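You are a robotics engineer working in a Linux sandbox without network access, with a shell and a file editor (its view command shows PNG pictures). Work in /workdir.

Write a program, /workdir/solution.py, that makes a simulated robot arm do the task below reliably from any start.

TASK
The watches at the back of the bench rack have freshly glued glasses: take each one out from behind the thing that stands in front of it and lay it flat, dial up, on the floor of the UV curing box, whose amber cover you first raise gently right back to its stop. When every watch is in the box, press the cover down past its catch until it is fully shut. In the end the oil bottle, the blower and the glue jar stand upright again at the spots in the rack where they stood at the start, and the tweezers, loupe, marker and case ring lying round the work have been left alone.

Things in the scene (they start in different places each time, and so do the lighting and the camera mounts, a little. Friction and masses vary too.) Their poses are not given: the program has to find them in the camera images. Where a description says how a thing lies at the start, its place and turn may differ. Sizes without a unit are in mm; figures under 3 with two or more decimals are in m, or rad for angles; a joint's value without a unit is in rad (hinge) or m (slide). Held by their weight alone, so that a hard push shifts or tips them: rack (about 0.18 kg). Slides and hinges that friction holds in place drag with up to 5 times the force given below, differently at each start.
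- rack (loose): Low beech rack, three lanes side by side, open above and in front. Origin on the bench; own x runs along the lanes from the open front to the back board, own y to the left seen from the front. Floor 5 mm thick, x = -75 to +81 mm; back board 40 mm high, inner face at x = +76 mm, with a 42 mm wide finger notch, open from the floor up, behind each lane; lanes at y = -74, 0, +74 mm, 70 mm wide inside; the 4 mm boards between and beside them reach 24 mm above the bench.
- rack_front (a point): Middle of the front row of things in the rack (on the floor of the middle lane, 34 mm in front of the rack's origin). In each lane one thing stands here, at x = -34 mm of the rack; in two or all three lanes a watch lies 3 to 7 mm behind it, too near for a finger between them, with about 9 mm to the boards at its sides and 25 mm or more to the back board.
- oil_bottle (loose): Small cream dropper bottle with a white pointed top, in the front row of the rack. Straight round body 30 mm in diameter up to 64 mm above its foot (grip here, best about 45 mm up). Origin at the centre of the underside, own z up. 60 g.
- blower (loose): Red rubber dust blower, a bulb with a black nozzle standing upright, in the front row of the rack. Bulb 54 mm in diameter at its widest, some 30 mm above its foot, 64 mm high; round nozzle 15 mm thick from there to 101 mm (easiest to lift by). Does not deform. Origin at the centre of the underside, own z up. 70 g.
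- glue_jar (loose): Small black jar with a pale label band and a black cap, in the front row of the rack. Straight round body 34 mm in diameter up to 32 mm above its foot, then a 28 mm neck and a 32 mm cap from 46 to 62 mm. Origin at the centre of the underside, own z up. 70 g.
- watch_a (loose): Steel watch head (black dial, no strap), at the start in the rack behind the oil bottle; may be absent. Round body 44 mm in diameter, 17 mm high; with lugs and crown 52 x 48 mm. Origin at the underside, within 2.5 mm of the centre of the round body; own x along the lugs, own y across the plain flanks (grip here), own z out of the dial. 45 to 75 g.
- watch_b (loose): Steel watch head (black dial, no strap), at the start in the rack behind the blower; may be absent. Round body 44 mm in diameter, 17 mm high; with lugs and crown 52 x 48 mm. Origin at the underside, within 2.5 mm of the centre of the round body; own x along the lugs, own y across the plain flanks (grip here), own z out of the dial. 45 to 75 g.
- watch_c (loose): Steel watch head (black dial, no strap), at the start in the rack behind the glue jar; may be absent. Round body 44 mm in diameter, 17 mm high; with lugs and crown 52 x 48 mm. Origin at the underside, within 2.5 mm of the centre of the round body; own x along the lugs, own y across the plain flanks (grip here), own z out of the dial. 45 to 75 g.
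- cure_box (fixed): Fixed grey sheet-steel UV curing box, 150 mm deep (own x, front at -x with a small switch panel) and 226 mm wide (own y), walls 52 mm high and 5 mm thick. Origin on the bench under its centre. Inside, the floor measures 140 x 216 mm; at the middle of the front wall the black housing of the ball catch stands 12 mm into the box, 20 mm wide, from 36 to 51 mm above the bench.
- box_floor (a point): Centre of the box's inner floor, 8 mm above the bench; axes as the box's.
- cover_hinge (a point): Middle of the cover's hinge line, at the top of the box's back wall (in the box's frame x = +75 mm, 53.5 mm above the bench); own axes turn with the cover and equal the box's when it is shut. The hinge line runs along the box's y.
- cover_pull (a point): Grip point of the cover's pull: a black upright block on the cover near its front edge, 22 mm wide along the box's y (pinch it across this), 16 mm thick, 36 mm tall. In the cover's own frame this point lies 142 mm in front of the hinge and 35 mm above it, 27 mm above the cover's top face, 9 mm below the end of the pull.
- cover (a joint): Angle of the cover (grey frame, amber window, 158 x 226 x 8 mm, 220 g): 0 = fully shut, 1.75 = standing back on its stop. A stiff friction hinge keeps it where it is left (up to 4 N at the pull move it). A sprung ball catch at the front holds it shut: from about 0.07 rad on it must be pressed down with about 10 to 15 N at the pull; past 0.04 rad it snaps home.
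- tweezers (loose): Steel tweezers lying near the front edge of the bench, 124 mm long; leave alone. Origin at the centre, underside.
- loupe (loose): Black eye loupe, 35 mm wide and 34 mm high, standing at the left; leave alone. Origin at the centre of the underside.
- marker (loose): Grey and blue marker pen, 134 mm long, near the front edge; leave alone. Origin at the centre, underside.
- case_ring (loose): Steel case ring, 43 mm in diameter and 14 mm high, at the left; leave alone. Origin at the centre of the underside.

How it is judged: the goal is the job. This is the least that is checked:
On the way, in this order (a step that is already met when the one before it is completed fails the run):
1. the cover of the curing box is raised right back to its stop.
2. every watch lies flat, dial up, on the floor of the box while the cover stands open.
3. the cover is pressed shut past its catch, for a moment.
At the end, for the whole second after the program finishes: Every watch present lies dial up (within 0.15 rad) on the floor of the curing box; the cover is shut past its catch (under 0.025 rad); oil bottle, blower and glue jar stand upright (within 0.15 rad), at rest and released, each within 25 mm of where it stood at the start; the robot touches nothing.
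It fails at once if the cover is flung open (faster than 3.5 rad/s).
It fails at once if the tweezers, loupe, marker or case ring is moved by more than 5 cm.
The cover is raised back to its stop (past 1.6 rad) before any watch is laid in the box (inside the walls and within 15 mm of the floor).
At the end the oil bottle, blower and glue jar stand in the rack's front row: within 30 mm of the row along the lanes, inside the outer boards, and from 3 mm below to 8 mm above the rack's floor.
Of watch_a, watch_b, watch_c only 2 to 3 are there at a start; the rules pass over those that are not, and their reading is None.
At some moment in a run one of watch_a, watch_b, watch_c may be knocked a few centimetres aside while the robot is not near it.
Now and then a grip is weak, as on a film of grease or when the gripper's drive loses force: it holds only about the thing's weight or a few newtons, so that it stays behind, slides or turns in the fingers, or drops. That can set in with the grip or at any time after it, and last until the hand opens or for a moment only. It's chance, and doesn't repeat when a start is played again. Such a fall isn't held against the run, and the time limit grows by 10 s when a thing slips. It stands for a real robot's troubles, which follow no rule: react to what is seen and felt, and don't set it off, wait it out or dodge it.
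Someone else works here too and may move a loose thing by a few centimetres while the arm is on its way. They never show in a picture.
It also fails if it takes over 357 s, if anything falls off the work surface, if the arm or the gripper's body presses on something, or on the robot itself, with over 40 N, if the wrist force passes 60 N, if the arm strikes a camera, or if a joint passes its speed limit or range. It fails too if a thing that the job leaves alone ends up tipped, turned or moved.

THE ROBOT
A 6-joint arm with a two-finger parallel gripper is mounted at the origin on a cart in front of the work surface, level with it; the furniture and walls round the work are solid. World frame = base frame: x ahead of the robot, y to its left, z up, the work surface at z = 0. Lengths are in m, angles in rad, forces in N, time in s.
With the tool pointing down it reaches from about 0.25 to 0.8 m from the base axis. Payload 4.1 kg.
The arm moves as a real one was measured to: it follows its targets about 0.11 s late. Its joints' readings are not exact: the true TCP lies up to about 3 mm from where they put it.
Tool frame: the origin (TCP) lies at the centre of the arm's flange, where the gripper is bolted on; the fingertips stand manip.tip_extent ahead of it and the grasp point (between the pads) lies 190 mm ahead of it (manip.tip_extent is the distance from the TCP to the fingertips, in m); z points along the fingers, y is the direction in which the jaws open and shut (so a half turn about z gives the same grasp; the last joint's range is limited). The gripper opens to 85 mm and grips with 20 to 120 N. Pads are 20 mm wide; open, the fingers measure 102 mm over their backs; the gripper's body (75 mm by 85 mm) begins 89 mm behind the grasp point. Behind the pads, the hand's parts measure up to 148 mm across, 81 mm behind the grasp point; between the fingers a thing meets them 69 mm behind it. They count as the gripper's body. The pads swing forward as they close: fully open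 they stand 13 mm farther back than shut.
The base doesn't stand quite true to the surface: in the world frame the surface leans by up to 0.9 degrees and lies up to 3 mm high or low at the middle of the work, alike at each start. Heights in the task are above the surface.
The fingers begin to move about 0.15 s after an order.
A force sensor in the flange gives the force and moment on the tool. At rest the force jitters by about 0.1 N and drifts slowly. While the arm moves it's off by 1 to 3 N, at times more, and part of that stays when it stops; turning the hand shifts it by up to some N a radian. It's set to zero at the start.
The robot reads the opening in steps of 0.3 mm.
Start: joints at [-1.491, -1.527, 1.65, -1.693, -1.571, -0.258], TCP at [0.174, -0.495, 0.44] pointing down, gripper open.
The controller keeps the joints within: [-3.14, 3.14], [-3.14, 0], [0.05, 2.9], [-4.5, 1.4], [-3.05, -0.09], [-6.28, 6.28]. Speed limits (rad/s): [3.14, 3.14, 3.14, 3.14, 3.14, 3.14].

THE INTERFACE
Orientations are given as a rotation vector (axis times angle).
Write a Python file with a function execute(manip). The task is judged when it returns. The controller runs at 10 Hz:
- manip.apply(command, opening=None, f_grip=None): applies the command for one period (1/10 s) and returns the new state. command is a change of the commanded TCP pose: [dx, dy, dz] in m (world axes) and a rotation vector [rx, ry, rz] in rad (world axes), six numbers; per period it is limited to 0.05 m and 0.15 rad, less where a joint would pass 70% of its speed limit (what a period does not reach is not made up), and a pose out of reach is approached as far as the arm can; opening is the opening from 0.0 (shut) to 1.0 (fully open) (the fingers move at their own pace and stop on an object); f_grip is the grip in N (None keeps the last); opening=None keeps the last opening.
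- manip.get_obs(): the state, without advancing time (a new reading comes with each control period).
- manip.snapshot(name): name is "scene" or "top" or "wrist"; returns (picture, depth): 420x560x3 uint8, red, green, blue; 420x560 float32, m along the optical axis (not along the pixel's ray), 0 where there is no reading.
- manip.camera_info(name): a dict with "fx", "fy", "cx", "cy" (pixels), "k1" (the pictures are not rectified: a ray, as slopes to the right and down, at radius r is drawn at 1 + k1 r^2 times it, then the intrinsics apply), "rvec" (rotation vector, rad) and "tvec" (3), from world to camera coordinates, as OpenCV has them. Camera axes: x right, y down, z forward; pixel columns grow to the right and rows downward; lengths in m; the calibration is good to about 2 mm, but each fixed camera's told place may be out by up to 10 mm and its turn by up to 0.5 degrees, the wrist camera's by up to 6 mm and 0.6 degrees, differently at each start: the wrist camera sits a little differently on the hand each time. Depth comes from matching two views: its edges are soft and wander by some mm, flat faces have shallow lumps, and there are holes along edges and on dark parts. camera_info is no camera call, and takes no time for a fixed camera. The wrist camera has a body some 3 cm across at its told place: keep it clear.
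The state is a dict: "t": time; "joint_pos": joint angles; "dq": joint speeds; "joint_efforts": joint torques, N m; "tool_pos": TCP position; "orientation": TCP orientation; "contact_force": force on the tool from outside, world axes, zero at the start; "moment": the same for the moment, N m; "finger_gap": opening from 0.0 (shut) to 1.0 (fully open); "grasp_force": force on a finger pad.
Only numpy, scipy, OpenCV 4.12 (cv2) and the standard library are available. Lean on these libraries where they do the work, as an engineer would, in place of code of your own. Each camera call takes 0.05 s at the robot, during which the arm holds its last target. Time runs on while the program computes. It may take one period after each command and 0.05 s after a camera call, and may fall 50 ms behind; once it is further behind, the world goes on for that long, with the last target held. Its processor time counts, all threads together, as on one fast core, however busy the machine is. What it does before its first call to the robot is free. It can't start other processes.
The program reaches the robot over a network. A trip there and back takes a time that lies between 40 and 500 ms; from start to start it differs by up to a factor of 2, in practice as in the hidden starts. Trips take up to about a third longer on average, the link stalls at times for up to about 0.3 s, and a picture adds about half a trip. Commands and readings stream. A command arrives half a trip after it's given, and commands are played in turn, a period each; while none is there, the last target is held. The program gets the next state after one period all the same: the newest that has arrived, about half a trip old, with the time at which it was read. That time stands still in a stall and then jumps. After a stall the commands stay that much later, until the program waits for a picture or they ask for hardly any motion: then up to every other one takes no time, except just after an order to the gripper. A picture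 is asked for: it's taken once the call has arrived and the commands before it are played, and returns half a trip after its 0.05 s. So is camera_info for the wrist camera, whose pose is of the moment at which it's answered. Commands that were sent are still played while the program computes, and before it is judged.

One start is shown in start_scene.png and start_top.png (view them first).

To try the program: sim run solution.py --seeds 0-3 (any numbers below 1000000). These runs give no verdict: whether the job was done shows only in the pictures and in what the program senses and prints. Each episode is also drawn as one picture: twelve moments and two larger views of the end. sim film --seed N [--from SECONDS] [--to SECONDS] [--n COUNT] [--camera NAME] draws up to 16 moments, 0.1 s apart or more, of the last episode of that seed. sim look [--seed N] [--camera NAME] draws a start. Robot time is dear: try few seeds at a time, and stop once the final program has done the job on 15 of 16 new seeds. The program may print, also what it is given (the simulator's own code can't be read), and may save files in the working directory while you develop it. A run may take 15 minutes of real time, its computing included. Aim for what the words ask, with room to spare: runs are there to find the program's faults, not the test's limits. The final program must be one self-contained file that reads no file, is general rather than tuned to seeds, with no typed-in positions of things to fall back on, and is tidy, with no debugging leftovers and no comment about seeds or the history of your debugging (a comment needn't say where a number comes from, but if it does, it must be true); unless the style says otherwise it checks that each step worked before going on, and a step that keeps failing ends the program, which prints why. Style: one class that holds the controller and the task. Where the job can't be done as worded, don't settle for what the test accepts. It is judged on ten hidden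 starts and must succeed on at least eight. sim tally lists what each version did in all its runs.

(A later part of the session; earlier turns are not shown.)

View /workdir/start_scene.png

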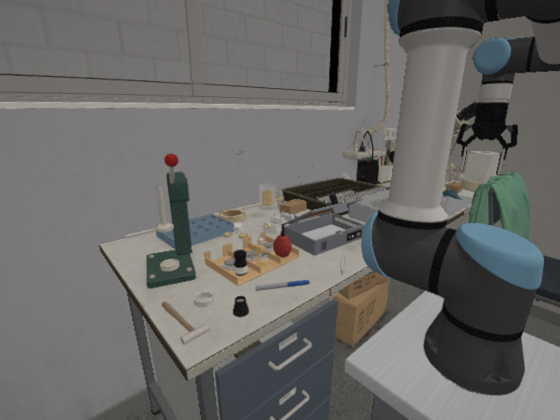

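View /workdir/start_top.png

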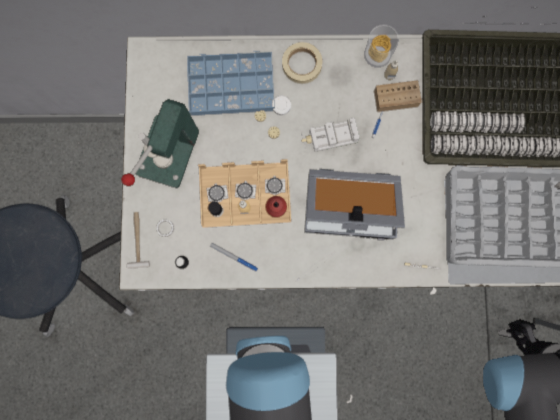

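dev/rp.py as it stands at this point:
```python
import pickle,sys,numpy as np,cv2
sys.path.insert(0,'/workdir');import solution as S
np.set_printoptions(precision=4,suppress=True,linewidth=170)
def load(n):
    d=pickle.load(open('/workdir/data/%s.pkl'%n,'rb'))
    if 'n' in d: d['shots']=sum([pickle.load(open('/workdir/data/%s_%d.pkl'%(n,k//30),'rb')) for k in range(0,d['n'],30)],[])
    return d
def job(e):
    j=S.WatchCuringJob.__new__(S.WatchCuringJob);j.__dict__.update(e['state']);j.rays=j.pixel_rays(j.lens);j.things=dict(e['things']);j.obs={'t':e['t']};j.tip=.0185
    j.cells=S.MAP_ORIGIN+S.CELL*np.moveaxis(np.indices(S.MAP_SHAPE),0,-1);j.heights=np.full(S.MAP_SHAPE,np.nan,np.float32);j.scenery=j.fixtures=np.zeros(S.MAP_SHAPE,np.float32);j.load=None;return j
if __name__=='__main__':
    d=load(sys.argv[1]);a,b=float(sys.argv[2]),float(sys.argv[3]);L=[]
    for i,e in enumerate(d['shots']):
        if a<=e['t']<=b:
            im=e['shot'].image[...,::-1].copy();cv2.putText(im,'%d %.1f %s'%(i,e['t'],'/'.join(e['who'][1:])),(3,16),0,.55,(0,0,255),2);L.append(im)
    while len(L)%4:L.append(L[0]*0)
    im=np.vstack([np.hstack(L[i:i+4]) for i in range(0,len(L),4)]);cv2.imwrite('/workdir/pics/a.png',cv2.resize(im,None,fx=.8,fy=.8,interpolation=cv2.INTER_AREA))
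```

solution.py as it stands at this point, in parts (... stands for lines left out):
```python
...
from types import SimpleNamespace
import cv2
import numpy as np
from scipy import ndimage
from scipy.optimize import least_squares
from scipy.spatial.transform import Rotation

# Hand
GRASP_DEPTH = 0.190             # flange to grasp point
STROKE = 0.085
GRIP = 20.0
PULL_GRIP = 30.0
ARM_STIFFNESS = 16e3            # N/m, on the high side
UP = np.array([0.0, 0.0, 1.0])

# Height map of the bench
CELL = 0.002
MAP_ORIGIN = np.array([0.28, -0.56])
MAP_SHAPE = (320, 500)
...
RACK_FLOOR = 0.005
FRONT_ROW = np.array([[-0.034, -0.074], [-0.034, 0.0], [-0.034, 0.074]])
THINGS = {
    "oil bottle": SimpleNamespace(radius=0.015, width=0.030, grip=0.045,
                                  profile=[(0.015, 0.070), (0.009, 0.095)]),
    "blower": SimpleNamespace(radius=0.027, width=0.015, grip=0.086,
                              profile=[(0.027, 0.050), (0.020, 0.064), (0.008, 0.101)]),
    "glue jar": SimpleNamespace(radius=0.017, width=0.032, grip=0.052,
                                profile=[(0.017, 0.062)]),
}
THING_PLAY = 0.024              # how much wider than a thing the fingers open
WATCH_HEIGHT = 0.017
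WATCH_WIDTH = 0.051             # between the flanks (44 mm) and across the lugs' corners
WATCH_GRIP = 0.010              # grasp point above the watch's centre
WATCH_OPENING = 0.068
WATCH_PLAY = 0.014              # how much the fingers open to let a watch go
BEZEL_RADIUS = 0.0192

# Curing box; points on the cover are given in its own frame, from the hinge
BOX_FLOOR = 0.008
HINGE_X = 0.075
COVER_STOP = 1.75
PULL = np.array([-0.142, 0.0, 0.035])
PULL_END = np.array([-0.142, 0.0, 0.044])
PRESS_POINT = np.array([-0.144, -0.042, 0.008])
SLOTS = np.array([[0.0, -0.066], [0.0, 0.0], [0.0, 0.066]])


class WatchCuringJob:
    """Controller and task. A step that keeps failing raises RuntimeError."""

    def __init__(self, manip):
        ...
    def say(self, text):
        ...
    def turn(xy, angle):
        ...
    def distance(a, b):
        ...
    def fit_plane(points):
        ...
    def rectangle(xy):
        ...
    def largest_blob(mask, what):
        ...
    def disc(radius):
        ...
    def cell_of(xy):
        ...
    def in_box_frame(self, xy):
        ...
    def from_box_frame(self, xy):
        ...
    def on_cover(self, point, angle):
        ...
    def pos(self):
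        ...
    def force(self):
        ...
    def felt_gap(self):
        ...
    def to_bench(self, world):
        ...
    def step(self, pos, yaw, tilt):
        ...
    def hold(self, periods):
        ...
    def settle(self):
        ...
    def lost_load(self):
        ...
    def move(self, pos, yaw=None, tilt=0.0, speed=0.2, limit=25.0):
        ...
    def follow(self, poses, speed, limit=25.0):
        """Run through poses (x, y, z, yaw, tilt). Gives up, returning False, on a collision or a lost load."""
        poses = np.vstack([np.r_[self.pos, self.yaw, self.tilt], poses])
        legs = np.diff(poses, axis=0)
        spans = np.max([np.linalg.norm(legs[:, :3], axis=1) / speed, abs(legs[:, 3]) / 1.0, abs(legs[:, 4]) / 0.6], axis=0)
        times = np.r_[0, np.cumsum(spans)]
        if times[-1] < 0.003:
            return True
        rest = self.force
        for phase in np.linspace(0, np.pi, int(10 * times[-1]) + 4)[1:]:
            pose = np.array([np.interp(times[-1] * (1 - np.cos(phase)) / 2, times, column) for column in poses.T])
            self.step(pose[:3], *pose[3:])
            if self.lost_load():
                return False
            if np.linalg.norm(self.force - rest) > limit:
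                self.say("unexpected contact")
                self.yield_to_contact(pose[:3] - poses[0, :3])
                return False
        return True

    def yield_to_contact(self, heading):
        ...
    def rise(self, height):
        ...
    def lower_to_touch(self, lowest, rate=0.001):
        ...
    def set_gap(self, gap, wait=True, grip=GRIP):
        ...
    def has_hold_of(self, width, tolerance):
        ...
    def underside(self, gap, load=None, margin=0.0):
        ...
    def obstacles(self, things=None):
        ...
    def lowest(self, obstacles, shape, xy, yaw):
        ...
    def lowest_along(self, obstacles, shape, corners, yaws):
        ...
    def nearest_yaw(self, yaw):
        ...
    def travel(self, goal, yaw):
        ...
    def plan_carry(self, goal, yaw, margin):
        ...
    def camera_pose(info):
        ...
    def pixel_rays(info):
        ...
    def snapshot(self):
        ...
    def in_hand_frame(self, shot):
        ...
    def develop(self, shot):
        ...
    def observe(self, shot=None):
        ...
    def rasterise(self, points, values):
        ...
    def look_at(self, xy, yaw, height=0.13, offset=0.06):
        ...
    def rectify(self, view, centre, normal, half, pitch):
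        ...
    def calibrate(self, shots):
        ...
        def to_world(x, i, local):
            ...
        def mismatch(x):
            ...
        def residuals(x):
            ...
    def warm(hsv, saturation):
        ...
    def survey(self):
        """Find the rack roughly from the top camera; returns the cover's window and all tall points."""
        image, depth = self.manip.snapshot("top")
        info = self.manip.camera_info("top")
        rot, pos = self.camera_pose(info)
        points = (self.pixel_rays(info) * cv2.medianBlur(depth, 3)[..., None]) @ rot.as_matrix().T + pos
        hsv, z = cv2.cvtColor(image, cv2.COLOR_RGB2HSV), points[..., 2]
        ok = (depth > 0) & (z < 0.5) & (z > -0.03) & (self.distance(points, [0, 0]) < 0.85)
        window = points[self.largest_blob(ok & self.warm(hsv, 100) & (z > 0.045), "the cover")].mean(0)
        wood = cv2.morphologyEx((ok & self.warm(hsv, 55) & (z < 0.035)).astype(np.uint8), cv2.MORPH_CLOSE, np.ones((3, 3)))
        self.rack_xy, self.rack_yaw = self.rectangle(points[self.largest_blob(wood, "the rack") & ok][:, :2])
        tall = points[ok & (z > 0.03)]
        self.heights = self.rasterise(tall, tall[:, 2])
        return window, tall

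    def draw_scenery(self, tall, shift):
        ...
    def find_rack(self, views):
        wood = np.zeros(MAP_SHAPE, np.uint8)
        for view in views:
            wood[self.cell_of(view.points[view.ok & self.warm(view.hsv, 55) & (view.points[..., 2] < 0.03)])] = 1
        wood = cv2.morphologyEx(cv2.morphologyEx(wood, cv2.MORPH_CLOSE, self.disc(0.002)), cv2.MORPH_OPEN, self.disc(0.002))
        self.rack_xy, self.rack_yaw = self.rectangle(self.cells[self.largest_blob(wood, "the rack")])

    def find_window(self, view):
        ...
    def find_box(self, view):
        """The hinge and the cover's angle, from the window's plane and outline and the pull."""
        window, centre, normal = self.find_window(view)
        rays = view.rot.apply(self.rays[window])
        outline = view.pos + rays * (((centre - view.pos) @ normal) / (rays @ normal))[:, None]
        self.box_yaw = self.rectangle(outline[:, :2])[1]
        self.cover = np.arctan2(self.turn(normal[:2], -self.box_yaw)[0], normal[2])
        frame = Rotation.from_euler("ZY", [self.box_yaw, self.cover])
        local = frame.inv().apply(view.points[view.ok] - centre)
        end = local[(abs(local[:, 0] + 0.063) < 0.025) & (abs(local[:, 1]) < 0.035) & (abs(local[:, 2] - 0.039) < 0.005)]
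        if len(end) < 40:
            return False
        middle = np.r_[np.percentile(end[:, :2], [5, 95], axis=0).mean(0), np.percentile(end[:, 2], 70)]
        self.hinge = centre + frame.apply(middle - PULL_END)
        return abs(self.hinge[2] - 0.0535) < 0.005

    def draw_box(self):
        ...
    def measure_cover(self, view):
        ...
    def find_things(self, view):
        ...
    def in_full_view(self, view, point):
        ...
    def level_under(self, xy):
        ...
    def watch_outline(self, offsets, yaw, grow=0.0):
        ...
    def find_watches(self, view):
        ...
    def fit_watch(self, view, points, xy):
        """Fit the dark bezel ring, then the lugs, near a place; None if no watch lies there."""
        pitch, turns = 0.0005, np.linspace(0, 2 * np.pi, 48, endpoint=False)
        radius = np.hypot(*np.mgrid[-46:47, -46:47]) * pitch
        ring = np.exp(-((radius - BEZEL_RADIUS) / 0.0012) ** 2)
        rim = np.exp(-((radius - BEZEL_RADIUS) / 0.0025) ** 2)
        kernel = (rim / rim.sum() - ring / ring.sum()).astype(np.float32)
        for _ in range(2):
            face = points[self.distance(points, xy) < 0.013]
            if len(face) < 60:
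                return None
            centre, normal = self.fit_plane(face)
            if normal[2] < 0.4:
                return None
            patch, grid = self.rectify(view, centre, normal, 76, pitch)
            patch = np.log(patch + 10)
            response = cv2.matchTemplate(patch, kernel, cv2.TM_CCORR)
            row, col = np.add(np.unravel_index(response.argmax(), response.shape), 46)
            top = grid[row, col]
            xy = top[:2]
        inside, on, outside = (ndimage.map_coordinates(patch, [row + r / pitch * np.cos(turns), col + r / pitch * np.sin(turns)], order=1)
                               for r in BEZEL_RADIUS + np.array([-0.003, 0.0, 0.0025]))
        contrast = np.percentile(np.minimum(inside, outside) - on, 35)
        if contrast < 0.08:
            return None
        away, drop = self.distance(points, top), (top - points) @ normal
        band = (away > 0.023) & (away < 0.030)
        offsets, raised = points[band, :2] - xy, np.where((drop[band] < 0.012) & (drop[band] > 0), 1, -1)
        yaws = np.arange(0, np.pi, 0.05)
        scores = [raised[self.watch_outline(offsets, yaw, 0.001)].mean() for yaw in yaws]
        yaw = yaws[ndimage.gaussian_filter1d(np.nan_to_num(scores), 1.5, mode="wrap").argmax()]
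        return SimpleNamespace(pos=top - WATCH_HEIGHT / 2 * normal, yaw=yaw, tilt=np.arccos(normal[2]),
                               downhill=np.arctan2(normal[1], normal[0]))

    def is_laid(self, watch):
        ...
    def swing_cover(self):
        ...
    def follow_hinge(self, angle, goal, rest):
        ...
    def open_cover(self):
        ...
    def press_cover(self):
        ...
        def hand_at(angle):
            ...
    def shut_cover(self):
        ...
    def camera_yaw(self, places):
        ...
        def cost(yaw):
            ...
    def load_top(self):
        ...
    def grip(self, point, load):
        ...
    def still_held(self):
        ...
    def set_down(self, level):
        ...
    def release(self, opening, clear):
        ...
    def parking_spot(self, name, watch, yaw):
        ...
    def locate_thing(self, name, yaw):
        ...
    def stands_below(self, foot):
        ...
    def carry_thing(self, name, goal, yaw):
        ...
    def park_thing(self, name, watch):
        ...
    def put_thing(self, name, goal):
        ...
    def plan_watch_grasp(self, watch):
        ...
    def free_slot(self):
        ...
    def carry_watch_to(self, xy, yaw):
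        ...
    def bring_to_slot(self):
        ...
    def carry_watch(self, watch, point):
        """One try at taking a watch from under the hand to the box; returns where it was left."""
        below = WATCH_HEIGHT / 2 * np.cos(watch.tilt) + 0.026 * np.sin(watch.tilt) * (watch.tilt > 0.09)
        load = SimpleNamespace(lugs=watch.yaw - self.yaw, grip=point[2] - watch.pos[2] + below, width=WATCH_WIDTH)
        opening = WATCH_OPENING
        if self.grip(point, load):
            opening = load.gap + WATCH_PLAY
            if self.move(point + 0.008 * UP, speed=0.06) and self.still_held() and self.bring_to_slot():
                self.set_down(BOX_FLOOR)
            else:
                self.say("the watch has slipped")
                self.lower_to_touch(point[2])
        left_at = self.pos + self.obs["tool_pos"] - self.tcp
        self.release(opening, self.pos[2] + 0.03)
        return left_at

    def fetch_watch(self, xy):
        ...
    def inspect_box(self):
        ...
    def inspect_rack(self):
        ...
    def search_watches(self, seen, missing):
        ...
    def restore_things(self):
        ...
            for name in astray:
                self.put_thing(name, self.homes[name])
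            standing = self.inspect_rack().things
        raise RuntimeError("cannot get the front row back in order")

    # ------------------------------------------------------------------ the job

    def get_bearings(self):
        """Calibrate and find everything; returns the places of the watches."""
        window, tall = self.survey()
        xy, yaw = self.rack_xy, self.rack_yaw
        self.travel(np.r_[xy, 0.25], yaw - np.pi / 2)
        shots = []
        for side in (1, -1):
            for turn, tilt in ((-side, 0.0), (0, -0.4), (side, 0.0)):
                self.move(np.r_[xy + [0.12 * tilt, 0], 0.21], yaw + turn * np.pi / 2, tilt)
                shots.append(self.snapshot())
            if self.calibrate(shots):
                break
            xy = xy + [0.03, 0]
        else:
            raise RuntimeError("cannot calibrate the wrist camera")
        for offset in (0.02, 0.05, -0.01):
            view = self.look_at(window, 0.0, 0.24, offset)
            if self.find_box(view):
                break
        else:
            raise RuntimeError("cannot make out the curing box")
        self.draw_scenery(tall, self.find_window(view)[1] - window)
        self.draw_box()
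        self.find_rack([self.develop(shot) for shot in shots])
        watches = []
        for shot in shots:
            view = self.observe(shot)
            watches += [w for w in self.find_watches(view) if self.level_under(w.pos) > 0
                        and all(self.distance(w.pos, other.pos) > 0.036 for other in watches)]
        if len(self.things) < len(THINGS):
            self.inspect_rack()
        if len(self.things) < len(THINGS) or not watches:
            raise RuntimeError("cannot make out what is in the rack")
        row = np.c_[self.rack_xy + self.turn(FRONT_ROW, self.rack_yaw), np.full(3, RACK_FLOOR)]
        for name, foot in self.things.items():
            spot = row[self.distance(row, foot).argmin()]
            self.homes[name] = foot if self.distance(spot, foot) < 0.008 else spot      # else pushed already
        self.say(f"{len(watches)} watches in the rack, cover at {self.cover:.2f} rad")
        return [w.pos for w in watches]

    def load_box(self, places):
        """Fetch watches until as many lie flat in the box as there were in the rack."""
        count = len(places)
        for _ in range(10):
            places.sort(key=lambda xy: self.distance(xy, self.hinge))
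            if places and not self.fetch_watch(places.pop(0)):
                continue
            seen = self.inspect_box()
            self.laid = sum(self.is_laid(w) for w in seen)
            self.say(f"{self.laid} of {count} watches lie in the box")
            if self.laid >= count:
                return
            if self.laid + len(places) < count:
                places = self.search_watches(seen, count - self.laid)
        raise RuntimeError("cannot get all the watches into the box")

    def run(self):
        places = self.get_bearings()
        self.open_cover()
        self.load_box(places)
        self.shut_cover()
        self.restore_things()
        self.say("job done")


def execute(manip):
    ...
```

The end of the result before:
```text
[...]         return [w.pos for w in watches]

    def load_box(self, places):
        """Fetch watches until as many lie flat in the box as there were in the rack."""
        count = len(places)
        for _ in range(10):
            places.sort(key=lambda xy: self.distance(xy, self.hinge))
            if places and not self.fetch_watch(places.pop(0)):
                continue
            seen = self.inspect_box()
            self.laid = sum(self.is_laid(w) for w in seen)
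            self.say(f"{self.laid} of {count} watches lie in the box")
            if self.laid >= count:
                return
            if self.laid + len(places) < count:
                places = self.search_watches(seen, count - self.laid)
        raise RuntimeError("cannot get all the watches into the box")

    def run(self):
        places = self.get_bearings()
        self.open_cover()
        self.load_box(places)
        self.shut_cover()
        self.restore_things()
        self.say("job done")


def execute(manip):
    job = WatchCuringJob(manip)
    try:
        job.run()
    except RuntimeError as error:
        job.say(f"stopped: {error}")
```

```bash
cd /workdir; python3 - <<'E'
s=open('solution.py').read()
def rep(a,b):
    global s
    assert s.count(a)==1,a
    s=s.replace(a,b)
def between(a,b,new):
    global s
    i=s.index(a);j=s.index(b,i);s=s[:i]+new+s[j:]
between("    def get_bearings","    def load_box",'''    def calibrate_over_rack(self):
        """Look at the rack with the hand turned and tilted, and calibrate; returns the snapshots."""
        xy, yaw, shots = self.rack_xy, self.rack_yaw, []
        self.travel(np.r_[xy, 0.25], yaw - np.pi / 2)
        for side, shift in ((1, 0.0), (-1, 0.03)):
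            for turn, tilt in ((-side, 0.0), (0, -0.4), (side, 0.0)):
                self.move(np.r_[xy + [shift + 0.12 * tilt, 0], 0.21], yaw + turn * np.pi / 2, tilt)
                shots.append(self.snapshot())
            if self.calibrate(shots):
                return shots
        raise RuntimeError("cannot calibrate the wrist camera")

    def locate_box(self, window, tall):
        for offset in (0.02, 0.05, -0.01):
            view = self.look_at(window, 0.0, 0.24, offset)
            if self.find_box(view):
                self.draw_scenery(tall, self.find_window(view)[1] - window)
                self.draw_box()
                return
        raise RuntimeError("cannot make out the curing box")

    def take_stock(self, shots):
        """Note where the front-row things belong; returns the places of the watches."""
        self.find_rack([self.develop(shot) for shot in shots])
        row = np.c_[self.rack_xy + self.turn(FRONT_ROW, self.rack_yaw), np.full(3, RACK_FLOOR)]
        views = [self.observe(shot) for shot in shots]
        if len(self.things) < len(THINGS):
            views.append(self.inspect_rack())
        by_lane = {self.distance(row, watch.pos).argmin(): watch.pos
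                   for view in views for watch in self.find_watches(view) if self.level_under(watch.pos) > 0}
        if len(self.things) < len(THINGS) or len(by_lane) < 2:
            raise RuntimeError("cannot make out what is in the rack")
        for name, foot in self.things.items():
            spot = row[self.distance(row, foot).argmin()]
            # A thing that is off its spot in the row has been pushed since the start.
            self.homes[name] = foot if self.distance(spot, foot) < 0.008 else spot
        self.say(f"{len(by_lane)} watches in the rack, cover at {self.cover:.2f} rad")
        return list(by_lane.values())

''')
rep("""        places = self.get_bearings()
""","""        window, tall = self.survey()
        shots = self.calibrate_over_rack()
        self.locate_box(window, tall)
        places = self.take_stock(shots)
""")
rep("""        spans = np.max([np.linalg.norm(legs[:, :3], axis=1) / speed, abs(legs[:, 3]) / 1.0, abs(legs[:, 4]) / 0.6], axis=0)
""","""        spans = np.max([np.linalg.norm(legs[:, :3], axis=1) / speed,
                        abs(legs[:, 3]) / YAW_SPEED, abs(legs[:, 4]) / TILT_SPEED], axis=0)
""")
rep("ARM_STIFFNESS =","YAW_SPEED, TILT_SPEED = 1.0, 0.6\nARM_STIFFNESS =")
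rep("""        wood = cv2.morphologyEx((ok & self.warm(hsv, 55) & (z < 0.035)).astype(np.uint8), cv2.MORPH_CLOSE, np.ones((3, 3)))
""","""        wood = ndimage.binary_closing(ok & self.warm(hsv, 55) & (z < 0.035), np.ones((3, 3)))
""")
rep("""        wood = cv2.morphologyEx(cv2.morphologyEx(wood, cv2.MORPH_CLOSE, self.disc(0.002)), cv2.MORPH_OPEN, self.disc(0.002))
""","""        wood = ndimage.binary_opening(ndimage.binary_closing(wood))
""")
rep("""        end = local[(abs(local[:, 0] + 0.063) < 0.025) & (abs(local[:, 1]) < 0.035) & (abs(local[:, 2] - 0.039) < 0.005)]
""","""        end = local[(abs(local - WINDOW_TO_PULL_END) < [0.025, 0.035, 0.005]).all(1)]
""")
rep("PRESS_POINT =","WINDOW_TO_PULL_END = np.array([-0.063, 0.0, 0.039])\nPRESS_POINT =")
between("        inside, on, outside =","        contrast =",'''        circle = np.array([np.cos(turns), np.sin(turns)]) / pitch
        inside, on, outside = (ndimage.map_coordinates(patch, [[row], [col]] + r * circle, order=1)
                               for r in BEZEL_RADIUS + np.array([-0.003, 0.0, 0.0025]))
''')
rep('''                self.say("the watch has slipped")
''','''                self.say("the watch has slipped or struck something")
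''')
open('solution.py','w').write(s)
E
awk 'length>120{print NR": "length}' solution.py; python3 -c "import solution"; time sim run solution.py --seeds 100-107
```

```text
seed 100: ran (147.12 s, 4.42 s of it while the program computed)
  peaks (forces smoothed over 0.04 s; joint_speed as a share of its limit): {'wrist_N': 35.83, 'joint_speed': 0.55}; upsets: ['watch_c knocked at 8.1 s']
  printed:
    [  8.7 s] wrist camera corrected by [ 4.1  0.4 -0.6] mm on 90 features
    [ 12.2 s] 3 watches in the rack, cover at 0.40 rad
    [ 31.7 s] cover stands open at 1.76 rad
    [ 47.6 s] 1 of 3 watches lie in the box
    [ 76.7 s] 2 of 3 watches lie in the box
    [106.5 s] 3 of 3 watches lie in the box
    [121.7 s] cover is shut (0.002 rad)
    [133.7 s] oil bottle stands 1 mm from its goal
    [144.3 s] blower stands 0 mm from its goal
    [145.8 s] job done
seed 101: ran (190.07 s, 4.35 s of it while the program computed)
  peaks (forces smoothed over 0.04 s; joint_speed as a share of its limit): {'wrist_N': 30.91, 'joint_speed': 0.45}; upsets: ['watch_a knocked at 30.5 s']
  printed:
    [  9.7 s] wrist camera corrected by [ 3.1 -0.5  1. ] mm on 70 features
    [ 12.8 s] 3 watches in the rack, cover at 0.48 rad
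    [ 31.4 s] cover stands open at 1.76 rad
    [ 52.2 s] the grip does not hold
    [ 52.2 s] the watch has slipped or struck something
    [ 60.5 s] the grip does not hold
    [ 60.5 s] the watch has slipped or struck something
    [ 77.1 s] 1 of 3 watches lie in the box
    [105.6 s] 2 of 3 watches lie in the box
    [135.9 s] 3 of 3 watches lie in the box
    [151.5 s] cover is shut (0.001 rad)
    [164.9 s] blower stands 1 mm from its goal
    [175.6 s] glue jar stands 0 mm from its goal
    [187.1 s] oil bottle stands 0 mm from its goal
    [188.7 s] job done
seed 102: ran (71.33 s, 2.73 s of it while the program computed)
  peaks (forces smoothed over 0.04 s; joint_speed as a share of its limit): {'wrist_N': 20.65, 'joint_speed': 0.53}; upsets: ['watch_b knocked at 10.8 s']
  printed:
    [  9.5 s] wrist camera corrected by [-2.6  0.6 -3.7] mm on 82 features
    [ 12.8 s] 2 watches in the rack, cover at 0.57 rad
    [ 31.0 s] cover stands open at 1.76 rad
    [ 42.0 s] the watch has slipped or struck something
    [ 59.5 s] 1 of 2 watches lie in the box
    [ 65.9 s] 1 of 2 watches lie in the box
    [ 69.8 s] stopped: no room for the fingers round a watch
seed 103: ran (143.34 s, 4.15 s of it while the program computed)
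  peaks (forces smoothed over 0.04 s; joint_speed as a share of its limit): {'wrist_N': 47.81, 'joint_speed': 0.61}; upsets: ['watch_c knocked at 23.4 s']
  printed:
    [  9.2 s] wrist camera corrected by [ 2.7 -2.6 -1.1] mm on 57 features
    [ 12.3 s] 2 watches in the rack, cover at 0.68 rad
    [ 30.5 s] cover stands open at 1.76 rad
    [ 60.2 s] 1 of 2 watches lie in the box
    [ 80.9 s] the grip does not hold
    [ 80.9 s] the watch has slipped or struck something
    [ 99.6 s] 2 of 2 watches lie in the box
    [116.3 s] cover is shut (0.001 rad)
    [129.2 s] oil bottle stands 0 mm from its goal
    [140.4 s] glue jar stands 0 mm from its goal
    [142.0 s] job done
seed 104: ran (130.37 s, 3.58 s of it while the program computed)
  peaks (forces smoothed over 0.04 s; joint_speed as a share of its limit): {'wrist_N': 31.96, 'joint_speed': 0.57}; upsets: ['watch_a knocked at 29.1 s']
  printed:
    [  8.3 s] wrist camera corrected by [ 3.4  1.3 -0.5] mm on 89 features
    [ 11.5 s] 2 watches in the rack, cover at 0.41 rad
    [ 31.4 s] cover stands open at 1.76 rad
    [ 60.5 s] 1 of 2 watches lie in the box
    [ 89.1 s] 2 of 2 watches lie in the box
    [105.0 s] cover is shut (0.002 rad)
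    [116.3 s] glue jar stands 0 mm from its goal
    [127.4 s] oil bottle stands 1 mm from its goal
    [129.0 s] job done
seed 105: ran (67.0 s, 1.88 s of it while the program computed)
  peaks (forces smoothed over 0.04 s; joint_speed as a share of its limit): {'wrist_N': 26.06, 'joint_speed': 0.56}; upsets: ['watch_a knocked at 29.2 s']
  printed:
    [  9.6 s] wrist camera corrected by [-1.  -5.4  1.1] mm on 78 features
    [ 12.7 s] 2 watches in the rack, cover at 0.42 rad
    [ 31.6 s] cover stands open at 1.75 rad
    [ 62.2 s] 1 of 2 watches lie in the box
    [ 65.4 s] stopped: no room for the fingers round a watch
seed 106: ran (150.92 s, 3.43 s of it while the program computed)
  peaks (forces smoothed over 0.04 s; joint_speed as a share of its limit): {'wrist_N': 38.32, 'joint_speed': 0.59}; upsets: ['watch_a knocked at 45.8 s']
  printed:
    [  9.1 s] wrist camera corrected by [-0.2 -0.5  0.5] mm on 90 features
    [ 12.5 s] 3 watches in the rack, cover at 0.42 rad
    [ 32.1 s] cover stands open at 1.76 rad
    [ 60.4 s] 1 of 3 watches lie in the box
    [ 78.2 s] 2 of 3 watches lie in the box
    [109.5 s] 3 of 3 watches lie in the box
    [124.6 s] cover is shut (0.003 rad)
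    [136.7 s] glue jar stands 0 mm from its goal
    [147.9 s] blower stands 0 mm from its goal
    [149.5 s] job done
seed 107: ran (65.95 s, 1.52 s of it while the program computed)
  peaks (forces smoothed over 0.04 s; joint_speed as a share of its limit): {'wrist_N': 25.12, 'joint_speed': 0.54}; upsets: ['watch_b knocked at 54.8 s']
  printed:
    [  9.4 s] wrist camera corrected by [ 0.3 -1.4 -3.1] mm on 94 features
    [ 12.2 s] 2 watches in the rack, cover at 0.36 rad
    [ 31.1 s] cover stands open at 1.75 rad
    [ 61.3 s] 1 of 2 watches lie in the box
    [ 64.5 s] stopped: no room for the fingers round a watch
seed 100 drawn, picture: /workdir/pics/film_28_100.png
seed 101 drawn, picture: /workdir/pics/film_28_101.png
seed 102 drawn, picture: /workdir/pics/film_28_102.png
seed 103 drawn, picture: /workdir/pics/film_28_103.png
seed 104 drawn, picture: /workdir/pics/film_28_104.png
seed 105 drawn, picture: /workdir/pics/film_28_105.png
seed 106 drawn, picture: /workdir/pics/film_28_106.png
seed 107 drawn, picture: /workdir/pics/film_28_107.png
8 run

real	10m21.037s
user	0m0.032s
sys	0m0.020s
```

```bash
cd /workdir; python3 -c "
import cv2,numpy as np
cv2.imwrite('pics/a.png',np.vstack([cv2.imread('pics/film_28_%d.png'%s)[675:] for s in (102,105,107)]))"; sim film --seed 102 --from 36 --to 66 --n 16 --camera wrist
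```

View /workdir/pics/a.png

```text
picture: /workdir/pics/part_2_102.png
```

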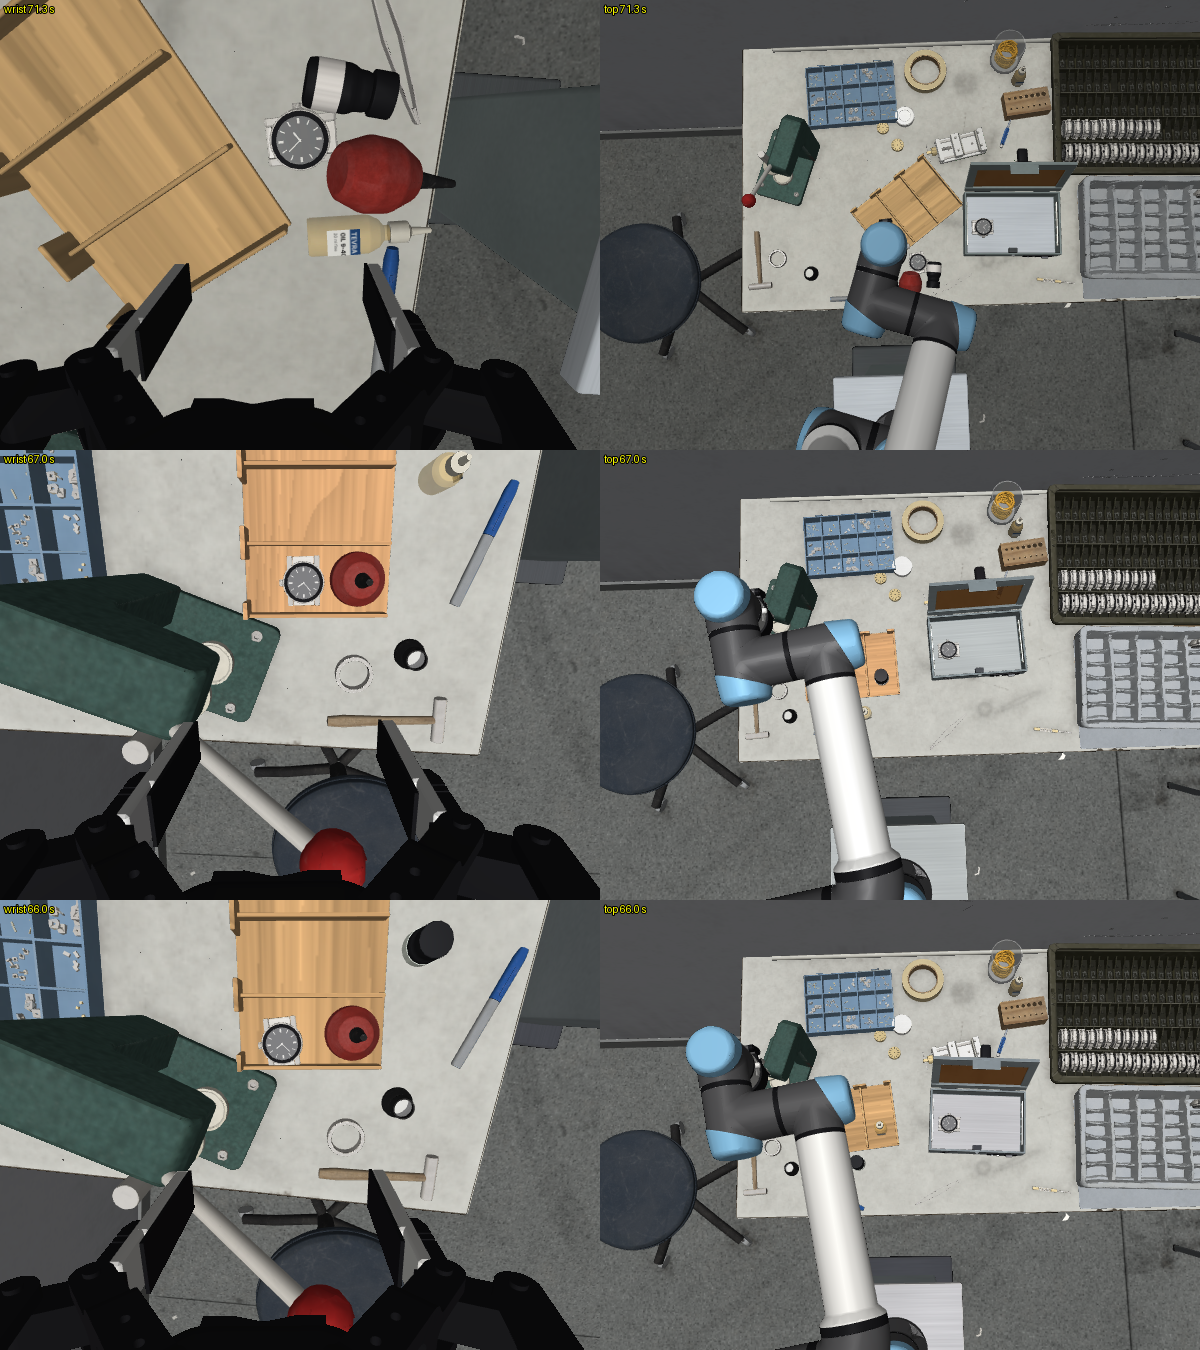

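View /workdir/pics/part_2_102.png

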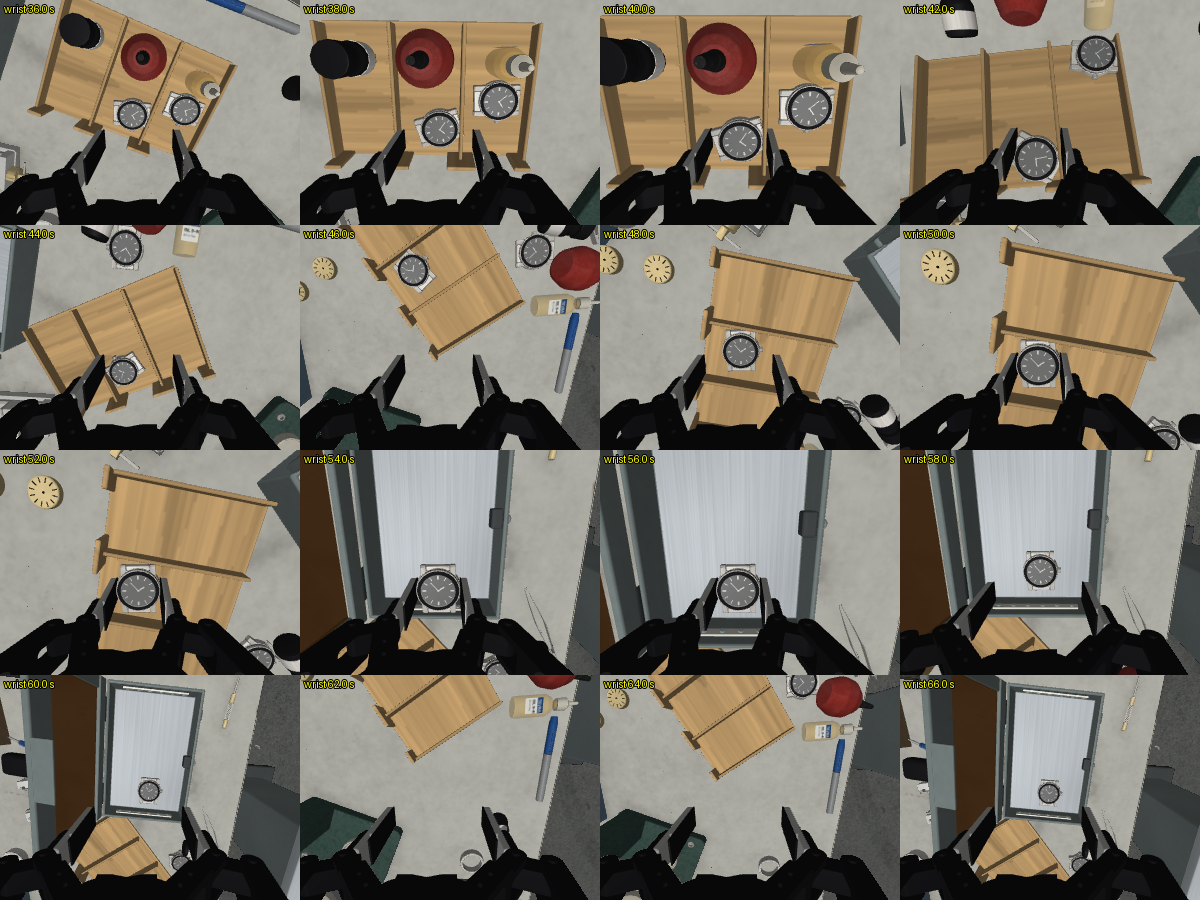

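```bash
cd /workdir; cat > dev/cap.py <<'E'
exec(open('/workdir/solution.py').read())
import pickle
def execute(manip):
    shots=[]
    class J(WatchCuringJob):
        def snapshot(s): sh=super().snapshot();shots.append(sh);return sh
    j=J(manip);window,tall=j.survey();sh=j.calibrate_over_rack();j.locate_box(window,tall);pl=j.take_stock(sh)
    j.inspect_rack();j.look_at(j.rack_xy+[.03,0],j.yaw)
    d={k:v for k,v in j.__dict__.items() if k!='manip'};name='c%04d'%(j.hinge[0]*1e4);print(name,j.rack_xy,j.rack_yaw,pl)
    pickle.dump(dict(state=d,shots=shots,window=window,tall=tall),open('/workdir/data/%s.pkl'%name,'wb'))
E
for s in 102 105 107; do sim run dev/cap.py --seeds $s | grep -A3 printed; done; ls data/c*
```

```text
  printed:
    [  9.5 s] wrist camera corrected by [-2.4  0.6 -4.5] mm on 98 features
    [ 12.4 s] 2 watches in the rack, cover at 0.57 rad
    c5767 [0.49422473 0.00509174] 0.06583873182535172 [array([0.4926792 , 0.08150572, 0.01405293]), array([0.50833205, 0.01293264, 0.0139598 ])]
  printed:
    [  9.6 s] wrist camera corrected by [-0.9 -5.3  0.7] mm on 81 features
    [ 12.4 s] 2 watches in the rack, cover at 0.42 rad
    c6488 [0.53317904 0.10513619] 0.062418803572654724 [array([0.53963609, 0.10513721, 0.01428597]), array([0.54388324, 0.18054307, 0.01404933])]
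  printed:
    [  9.4 s] wrist camera corrected by [ 0.3 -1.4 -3.2] mm on 95 features
    [ 12.3 s] 2 watches in the rack, cover at 0.36 rad
    c6032 [0.54334992 0.10582817] 0.11649150401353836 [array([0.54893498, 0.10472753, 0.01404859]), array([0.54787631, 0.18054608, 0.01407444])]
data/c5767.pkl
data/c6032.pkl
data/c6488.pkl
```

```bash
cd /workdir; cat > dev/c1.py <<'E'
import sys;sys.path.insert(0,'/workdir/dev')
from rp import *
def cj(n):
    d=pickle.load(open('/workdir/data/%s.pkl'%n,'rb'));j=S.WatchCuringJob.__new__(S.WatchCuringJob);j.__dict__.update(d['state']);return j,d
def col(O): return cv2.applyColorMap(np.clip(np.sqrt(np.maximum(np.nan_to_num(O),0)/.35)*255,0,255).astype(np.uint8),cv2.COLORMAP_TURBO)[50:240,290:460][::-1,::-1]
if __name__=='__main__':
  rows=[]
  for n in ('c6488','c6032'):
    j,d=cj(n);W=np.zeros(S.MAP_SHAPE,np.float32)
    for sh in d['shots']:
        v=j.develop(sh);p=v.points[v.ok];W=np.fmax(W,j.rasterise(p,p[:,2]))
    t=d['tall'];T=j.rasterise(t,t[:,2])
    rows.append(np.hstack([col(x) for x in (T,j.scenery,W,j.obstacles())]))
  cv2.imwrite('pics/a.png',cv2.resize(np.vstack(rows),None,fx=2.6,fy=2.6,interpolation=0))
E
python3 dev/c1.py
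```

View /workdir/pics/a.png

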